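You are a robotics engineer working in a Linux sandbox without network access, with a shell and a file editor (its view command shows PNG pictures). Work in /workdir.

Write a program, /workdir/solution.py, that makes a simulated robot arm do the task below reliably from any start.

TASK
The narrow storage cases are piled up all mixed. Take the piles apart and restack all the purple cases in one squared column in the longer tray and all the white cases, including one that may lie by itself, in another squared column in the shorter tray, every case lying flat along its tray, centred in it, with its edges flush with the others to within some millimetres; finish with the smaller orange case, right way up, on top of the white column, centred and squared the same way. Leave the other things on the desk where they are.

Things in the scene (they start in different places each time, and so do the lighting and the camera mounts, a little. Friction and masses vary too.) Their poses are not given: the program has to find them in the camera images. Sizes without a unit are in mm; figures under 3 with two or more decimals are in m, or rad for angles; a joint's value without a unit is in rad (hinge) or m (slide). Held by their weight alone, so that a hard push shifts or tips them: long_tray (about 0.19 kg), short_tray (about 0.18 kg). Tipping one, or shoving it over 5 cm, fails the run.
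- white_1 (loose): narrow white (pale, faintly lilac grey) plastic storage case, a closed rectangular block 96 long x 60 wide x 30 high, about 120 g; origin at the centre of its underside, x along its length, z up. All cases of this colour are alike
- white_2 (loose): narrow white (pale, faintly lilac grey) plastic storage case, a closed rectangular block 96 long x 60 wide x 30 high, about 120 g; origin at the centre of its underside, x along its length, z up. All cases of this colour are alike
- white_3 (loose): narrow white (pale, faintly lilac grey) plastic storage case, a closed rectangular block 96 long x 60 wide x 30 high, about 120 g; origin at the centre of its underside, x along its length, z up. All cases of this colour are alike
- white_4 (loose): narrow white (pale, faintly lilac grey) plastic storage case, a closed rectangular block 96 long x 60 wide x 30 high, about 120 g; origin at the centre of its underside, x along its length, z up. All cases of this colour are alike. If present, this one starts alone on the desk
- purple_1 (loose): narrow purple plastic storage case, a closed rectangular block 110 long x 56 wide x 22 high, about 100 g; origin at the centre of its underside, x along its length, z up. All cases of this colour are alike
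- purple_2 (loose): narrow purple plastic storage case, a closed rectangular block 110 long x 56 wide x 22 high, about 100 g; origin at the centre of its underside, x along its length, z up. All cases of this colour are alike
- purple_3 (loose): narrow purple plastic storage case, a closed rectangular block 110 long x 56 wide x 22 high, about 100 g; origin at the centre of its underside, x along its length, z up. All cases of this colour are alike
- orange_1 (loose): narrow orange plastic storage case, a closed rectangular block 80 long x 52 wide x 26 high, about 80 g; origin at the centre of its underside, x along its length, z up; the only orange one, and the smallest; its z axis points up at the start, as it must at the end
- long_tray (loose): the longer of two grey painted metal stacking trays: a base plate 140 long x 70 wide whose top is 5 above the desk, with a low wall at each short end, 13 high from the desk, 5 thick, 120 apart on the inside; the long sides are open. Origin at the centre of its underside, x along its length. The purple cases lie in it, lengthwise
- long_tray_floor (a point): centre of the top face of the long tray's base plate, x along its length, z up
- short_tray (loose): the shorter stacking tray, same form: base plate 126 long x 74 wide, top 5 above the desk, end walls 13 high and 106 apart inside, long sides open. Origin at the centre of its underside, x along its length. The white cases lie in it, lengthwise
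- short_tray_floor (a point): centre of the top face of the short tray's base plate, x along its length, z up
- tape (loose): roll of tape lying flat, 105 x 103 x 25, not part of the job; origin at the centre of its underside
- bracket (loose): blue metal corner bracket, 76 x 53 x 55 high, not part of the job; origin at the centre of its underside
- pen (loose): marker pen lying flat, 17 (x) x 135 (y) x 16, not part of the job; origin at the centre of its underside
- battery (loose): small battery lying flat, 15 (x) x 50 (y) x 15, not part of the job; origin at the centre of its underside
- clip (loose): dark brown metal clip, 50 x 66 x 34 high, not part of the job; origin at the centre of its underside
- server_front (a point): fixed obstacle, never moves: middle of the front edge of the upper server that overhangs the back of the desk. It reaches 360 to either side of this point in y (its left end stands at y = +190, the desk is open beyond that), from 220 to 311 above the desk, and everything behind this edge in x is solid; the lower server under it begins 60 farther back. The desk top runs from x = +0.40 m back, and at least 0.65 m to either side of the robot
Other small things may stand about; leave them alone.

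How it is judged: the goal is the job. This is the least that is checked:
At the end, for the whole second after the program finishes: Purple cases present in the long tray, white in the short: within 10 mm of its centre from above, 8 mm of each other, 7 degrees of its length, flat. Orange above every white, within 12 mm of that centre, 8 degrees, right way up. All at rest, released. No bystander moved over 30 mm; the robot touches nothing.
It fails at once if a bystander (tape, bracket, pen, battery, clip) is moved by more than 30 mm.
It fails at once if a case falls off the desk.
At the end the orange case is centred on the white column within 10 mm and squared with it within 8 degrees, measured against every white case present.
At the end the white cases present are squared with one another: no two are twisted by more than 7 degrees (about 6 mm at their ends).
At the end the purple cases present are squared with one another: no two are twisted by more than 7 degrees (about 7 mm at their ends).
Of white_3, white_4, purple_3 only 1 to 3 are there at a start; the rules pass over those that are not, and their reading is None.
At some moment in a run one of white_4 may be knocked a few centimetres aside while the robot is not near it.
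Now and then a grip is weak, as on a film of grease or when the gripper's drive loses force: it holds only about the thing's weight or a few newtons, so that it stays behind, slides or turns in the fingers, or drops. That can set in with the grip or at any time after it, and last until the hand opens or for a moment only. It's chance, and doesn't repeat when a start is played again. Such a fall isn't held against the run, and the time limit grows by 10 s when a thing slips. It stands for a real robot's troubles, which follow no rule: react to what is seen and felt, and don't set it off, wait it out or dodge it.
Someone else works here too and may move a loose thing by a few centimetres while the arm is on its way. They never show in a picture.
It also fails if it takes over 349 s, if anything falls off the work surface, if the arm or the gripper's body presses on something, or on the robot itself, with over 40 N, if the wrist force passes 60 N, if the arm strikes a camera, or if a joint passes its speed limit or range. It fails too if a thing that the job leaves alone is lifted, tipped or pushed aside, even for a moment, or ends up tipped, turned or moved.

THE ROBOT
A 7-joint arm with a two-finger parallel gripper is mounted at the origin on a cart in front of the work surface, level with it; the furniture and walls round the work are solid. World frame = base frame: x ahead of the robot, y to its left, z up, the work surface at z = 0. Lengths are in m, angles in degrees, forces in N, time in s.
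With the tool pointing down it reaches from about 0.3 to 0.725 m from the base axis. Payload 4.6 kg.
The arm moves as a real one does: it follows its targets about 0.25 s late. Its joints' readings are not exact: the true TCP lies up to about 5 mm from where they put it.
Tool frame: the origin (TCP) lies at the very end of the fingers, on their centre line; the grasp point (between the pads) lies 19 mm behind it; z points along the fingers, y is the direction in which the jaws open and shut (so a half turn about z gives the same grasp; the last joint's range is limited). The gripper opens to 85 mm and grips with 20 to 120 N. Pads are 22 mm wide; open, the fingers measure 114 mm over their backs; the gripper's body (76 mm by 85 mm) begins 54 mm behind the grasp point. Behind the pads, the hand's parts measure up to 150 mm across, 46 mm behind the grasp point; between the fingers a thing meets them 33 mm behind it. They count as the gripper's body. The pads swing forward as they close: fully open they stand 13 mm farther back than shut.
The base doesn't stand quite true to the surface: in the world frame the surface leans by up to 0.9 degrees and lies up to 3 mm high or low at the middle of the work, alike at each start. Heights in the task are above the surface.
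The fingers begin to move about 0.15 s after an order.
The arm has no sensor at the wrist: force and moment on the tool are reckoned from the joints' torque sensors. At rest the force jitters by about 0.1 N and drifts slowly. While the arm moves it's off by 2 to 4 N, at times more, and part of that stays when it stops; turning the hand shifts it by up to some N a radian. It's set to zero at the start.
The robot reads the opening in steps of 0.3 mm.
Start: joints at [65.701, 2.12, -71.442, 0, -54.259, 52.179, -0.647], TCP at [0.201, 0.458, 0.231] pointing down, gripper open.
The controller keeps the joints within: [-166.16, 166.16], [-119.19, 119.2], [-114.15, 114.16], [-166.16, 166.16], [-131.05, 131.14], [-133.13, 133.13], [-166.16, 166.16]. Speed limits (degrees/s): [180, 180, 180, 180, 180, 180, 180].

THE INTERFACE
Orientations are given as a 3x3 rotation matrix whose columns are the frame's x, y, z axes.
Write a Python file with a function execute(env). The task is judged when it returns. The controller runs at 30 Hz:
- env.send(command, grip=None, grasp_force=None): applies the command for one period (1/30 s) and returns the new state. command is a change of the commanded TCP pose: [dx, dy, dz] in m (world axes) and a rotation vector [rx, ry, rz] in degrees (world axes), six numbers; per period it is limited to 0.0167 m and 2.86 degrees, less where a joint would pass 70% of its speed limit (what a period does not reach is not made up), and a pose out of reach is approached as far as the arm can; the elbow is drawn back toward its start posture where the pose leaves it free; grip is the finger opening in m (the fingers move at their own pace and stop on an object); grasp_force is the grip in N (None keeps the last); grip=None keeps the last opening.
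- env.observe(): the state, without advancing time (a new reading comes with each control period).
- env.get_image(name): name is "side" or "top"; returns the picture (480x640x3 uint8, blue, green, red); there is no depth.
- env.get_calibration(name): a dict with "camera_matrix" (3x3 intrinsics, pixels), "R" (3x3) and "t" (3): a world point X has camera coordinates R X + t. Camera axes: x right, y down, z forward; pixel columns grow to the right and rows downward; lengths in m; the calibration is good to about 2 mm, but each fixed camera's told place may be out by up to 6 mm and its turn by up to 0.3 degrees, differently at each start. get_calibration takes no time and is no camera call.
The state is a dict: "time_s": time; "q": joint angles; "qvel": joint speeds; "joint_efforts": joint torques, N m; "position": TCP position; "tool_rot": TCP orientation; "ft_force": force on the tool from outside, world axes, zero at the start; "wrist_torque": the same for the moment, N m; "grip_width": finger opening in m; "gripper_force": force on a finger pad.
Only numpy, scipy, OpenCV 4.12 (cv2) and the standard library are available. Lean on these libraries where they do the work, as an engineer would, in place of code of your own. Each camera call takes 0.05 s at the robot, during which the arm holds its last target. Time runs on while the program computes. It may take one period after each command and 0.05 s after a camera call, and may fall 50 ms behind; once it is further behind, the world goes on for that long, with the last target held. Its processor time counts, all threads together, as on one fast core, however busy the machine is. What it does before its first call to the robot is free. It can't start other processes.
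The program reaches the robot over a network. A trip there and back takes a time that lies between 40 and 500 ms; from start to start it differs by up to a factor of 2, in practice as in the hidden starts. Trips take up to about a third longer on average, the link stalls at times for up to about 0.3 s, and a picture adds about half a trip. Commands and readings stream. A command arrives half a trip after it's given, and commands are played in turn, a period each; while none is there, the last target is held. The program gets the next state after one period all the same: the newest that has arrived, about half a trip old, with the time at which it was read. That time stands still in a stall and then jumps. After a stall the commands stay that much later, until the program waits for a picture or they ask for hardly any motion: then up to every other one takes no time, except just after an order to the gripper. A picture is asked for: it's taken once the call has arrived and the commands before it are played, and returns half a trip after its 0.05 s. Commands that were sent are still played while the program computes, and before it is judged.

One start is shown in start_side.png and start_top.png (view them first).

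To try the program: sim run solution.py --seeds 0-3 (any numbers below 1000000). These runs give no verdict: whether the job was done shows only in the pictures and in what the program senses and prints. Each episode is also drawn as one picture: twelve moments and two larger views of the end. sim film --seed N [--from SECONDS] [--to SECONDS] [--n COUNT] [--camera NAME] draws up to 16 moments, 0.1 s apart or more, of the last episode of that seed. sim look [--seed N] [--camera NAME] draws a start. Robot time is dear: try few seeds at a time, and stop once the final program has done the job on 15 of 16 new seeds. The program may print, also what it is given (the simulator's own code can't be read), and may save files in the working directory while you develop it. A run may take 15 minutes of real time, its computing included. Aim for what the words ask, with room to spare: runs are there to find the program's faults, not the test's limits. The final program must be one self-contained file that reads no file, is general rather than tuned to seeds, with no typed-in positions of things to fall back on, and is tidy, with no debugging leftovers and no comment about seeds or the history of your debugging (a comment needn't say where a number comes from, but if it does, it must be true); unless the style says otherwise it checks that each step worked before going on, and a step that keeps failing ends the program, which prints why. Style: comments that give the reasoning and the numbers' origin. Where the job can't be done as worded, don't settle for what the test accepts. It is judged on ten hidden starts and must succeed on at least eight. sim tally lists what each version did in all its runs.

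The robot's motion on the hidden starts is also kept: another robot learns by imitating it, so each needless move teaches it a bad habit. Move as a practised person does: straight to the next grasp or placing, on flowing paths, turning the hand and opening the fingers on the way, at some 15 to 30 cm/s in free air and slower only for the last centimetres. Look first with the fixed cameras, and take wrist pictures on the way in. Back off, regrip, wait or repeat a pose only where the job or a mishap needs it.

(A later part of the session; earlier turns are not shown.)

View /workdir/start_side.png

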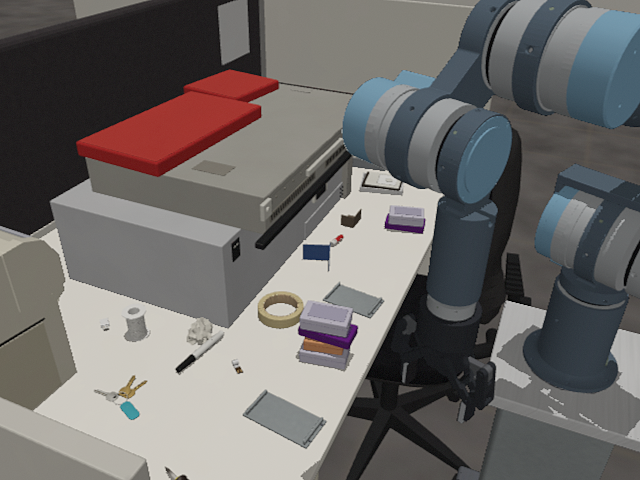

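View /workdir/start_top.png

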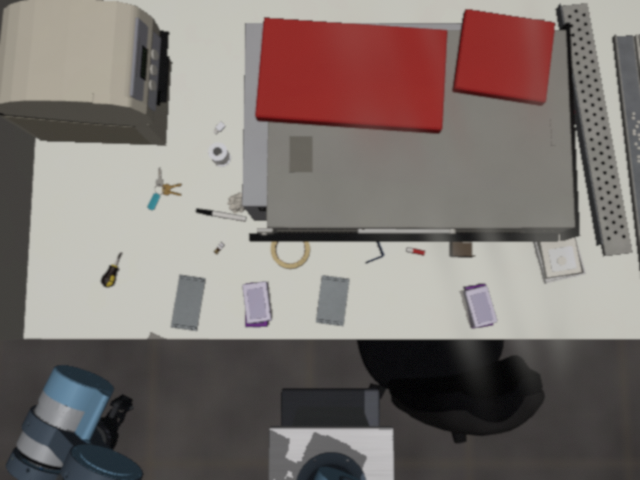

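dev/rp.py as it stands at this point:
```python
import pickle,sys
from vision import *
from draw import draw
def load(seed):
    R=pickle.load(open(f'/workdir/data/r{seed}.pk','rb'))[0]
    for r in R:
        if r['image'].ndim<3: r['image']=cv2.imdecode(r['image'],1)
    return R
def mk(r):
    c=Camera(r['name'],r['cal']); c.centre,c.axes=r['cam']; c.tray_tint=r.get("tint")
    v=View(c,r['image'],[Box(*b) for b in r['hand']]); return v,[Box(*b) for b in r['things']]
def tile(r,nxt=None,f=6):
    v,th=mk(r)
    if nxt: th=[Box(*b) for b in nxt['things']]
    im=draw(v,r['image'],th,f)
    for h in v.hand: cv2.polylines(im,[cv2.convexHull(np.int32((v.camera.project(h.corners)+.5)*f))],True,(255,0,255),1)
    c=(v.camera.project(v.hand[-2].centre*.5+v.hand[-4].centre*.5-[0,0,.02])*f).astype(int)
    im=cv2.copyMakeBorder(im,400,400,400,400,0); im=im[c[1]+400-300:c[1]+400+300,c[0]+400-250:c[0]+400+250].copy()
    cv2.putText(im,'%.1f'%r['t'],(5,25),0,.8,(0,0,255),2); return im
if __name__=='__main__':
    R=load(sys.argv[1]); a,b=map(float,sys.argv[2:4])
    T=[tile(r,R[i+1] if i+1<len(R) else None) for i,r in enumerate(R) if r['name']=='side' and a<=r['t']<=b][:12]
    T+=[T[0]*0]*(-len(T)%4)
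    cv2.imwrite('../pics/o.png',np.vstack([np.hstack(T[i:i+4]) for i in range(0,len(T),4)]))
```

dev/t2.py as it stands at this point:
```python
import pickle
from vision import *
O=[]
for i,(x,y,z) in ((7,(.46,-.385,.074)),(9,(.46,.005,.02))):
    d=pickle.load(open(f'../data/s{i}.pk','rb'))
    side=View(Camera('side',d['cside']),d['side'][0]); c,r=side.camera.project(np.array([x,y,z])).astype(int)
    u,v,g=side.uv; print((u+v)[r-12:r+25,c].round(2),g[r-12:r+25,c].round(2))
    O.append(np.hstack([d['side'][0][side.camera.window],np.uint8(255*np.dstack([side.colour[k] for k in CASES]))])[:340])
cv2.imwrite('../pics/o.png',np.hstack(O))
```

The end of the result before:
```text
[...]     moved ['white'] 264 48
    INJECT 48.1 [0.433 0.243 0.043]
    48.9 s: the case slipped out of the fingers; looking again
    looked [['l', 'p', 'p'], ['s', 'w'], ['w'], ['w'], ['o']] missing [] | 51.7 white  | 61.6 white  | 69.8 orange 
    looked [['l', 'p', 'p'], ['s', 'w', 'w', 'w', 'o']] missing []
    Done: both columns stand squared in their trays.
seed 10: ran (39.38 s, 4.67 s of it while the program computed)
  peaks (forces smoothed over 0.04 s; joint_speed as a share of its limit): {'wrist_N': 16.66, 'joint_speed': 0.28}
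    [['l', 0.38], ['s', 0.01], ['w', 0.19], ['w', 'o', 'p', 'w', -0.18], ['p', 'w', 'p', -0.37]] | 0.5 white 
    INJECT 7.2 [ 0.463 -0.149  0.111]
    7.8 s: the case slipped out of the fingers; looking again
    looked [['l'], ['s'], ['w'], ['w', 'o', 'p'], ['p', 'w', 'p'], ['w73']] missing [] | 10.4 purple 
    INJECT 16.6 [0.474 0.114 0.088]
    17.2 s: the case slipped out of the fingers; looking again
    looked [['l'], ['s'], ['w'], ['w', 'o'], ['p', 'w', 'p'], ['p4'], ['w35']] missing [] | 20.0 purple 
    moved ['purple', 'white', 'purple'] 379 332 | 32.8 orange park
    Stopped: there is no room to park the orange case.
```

```bash
cd /workdir/dev; cat > lk.py <<'E'
from rp import *
import time
def looks(seed):
    R=load(seed)
    return [(R[i],R[i+1],R[i+2] if i+2<len(R) else None) for i in range(2,len(R)-1) if R[i]['name']=='top']
def replay(a,b):
    top,th=mk(a); side,_=mk(b); s=Scene(); s.things=th; s.missing=[Box(*x) for x in a['missing']]
    t=time.process_time(); s.look_again(top,side); return s,top,side,time.process_time()-t
if __name__=='__main__':
    T=[]
    for arg in sys.argv[1:]:
        seed,*ts=arg.split(':')
        for a,b,c in looks(seed):
            if ts and min(abs(a['t']-float(x)) for x in ts)>2.5: continue
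            s,top,side,dt=replay(a,b)
            print(seed,round(a['t']),[[x.kind[0]+str(round(np.degrees(x.tilt)) or '') for x in p] for p in s.piles()],[x.kind for x in s.missing],round(dt,1))
            odd=[x for x in s.cases if x.tilt>LEVEL] or s.missing
            for x in odd[:2]:
                ims=[]
                for v,r in ((top,a),(side,b)):
                    p=(v.camera.project(x.centre)*5).astype(int); im=cv2.copyMakeBorder(draw(v,r['image'],s.things,5),200,200,200,200,0)
                    ims.append(im[p[1]:p[1]+400,p[0]+35:p[0]+365].copy())
                im=np.vstack(ims); cv2.putText(im,'%s %.0f'%(seed,a['t']),(5,25),0,.8,(0,0,255),2); T.append(im)
    if T:
        T=T[:12]; T+=[T[0]*0]*(-len(T)%6); cv2.imwrite('../pics/o.png',np.vstack([np.hstack(T[i:i+6]) for i in range(0,len(T),6)]))
E
python3 lk.py 8:9:28:46:118:156 9:42 10
```

View /workdir/pics/o.png

```text
8 9 [['l'], ['s'], ['p', 'w'], ['w'], ['w', 'o', 'p', 'w'], ['p90']] [] 1.8
8 29 [['l', 'p6'], ['s', 'w'], ['p', 'w'], ['w', 'o'], ['p24'], ['w']] [] 2.0
moved ['purple'] 354 320
8 46 [['l', 'p'], ['s', 'w'], ['p', 'w'], ['w', 'o'], ['p26'], ['w']] [] 2.4
8 120 [['l', 'p', 'p'], ['s', 'w', 'w', 'w', 'w', 'o'], ['p27']] [] 0.7
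8 156 [['l', 'p', 'p'], ['s', 'w', 'w', 'w', 'w', 'o'], ['p77']] [] 2.2
9 42 [['l', 'p', 'p'], ['s', 'w'], ['w'], ['w'], ['o6']] [] 0.6
10 10 [['l'], ['s'], ['w'], ['w', 'o', 'p'], ['p', 'w', 'p'], ['w73']] [] 1.4
10 20 [['l'], ['s'], ['w'], ['w', 'o'], ['p', 'w', 'p'], ['p4'], ['w35']] [] 1.4
```

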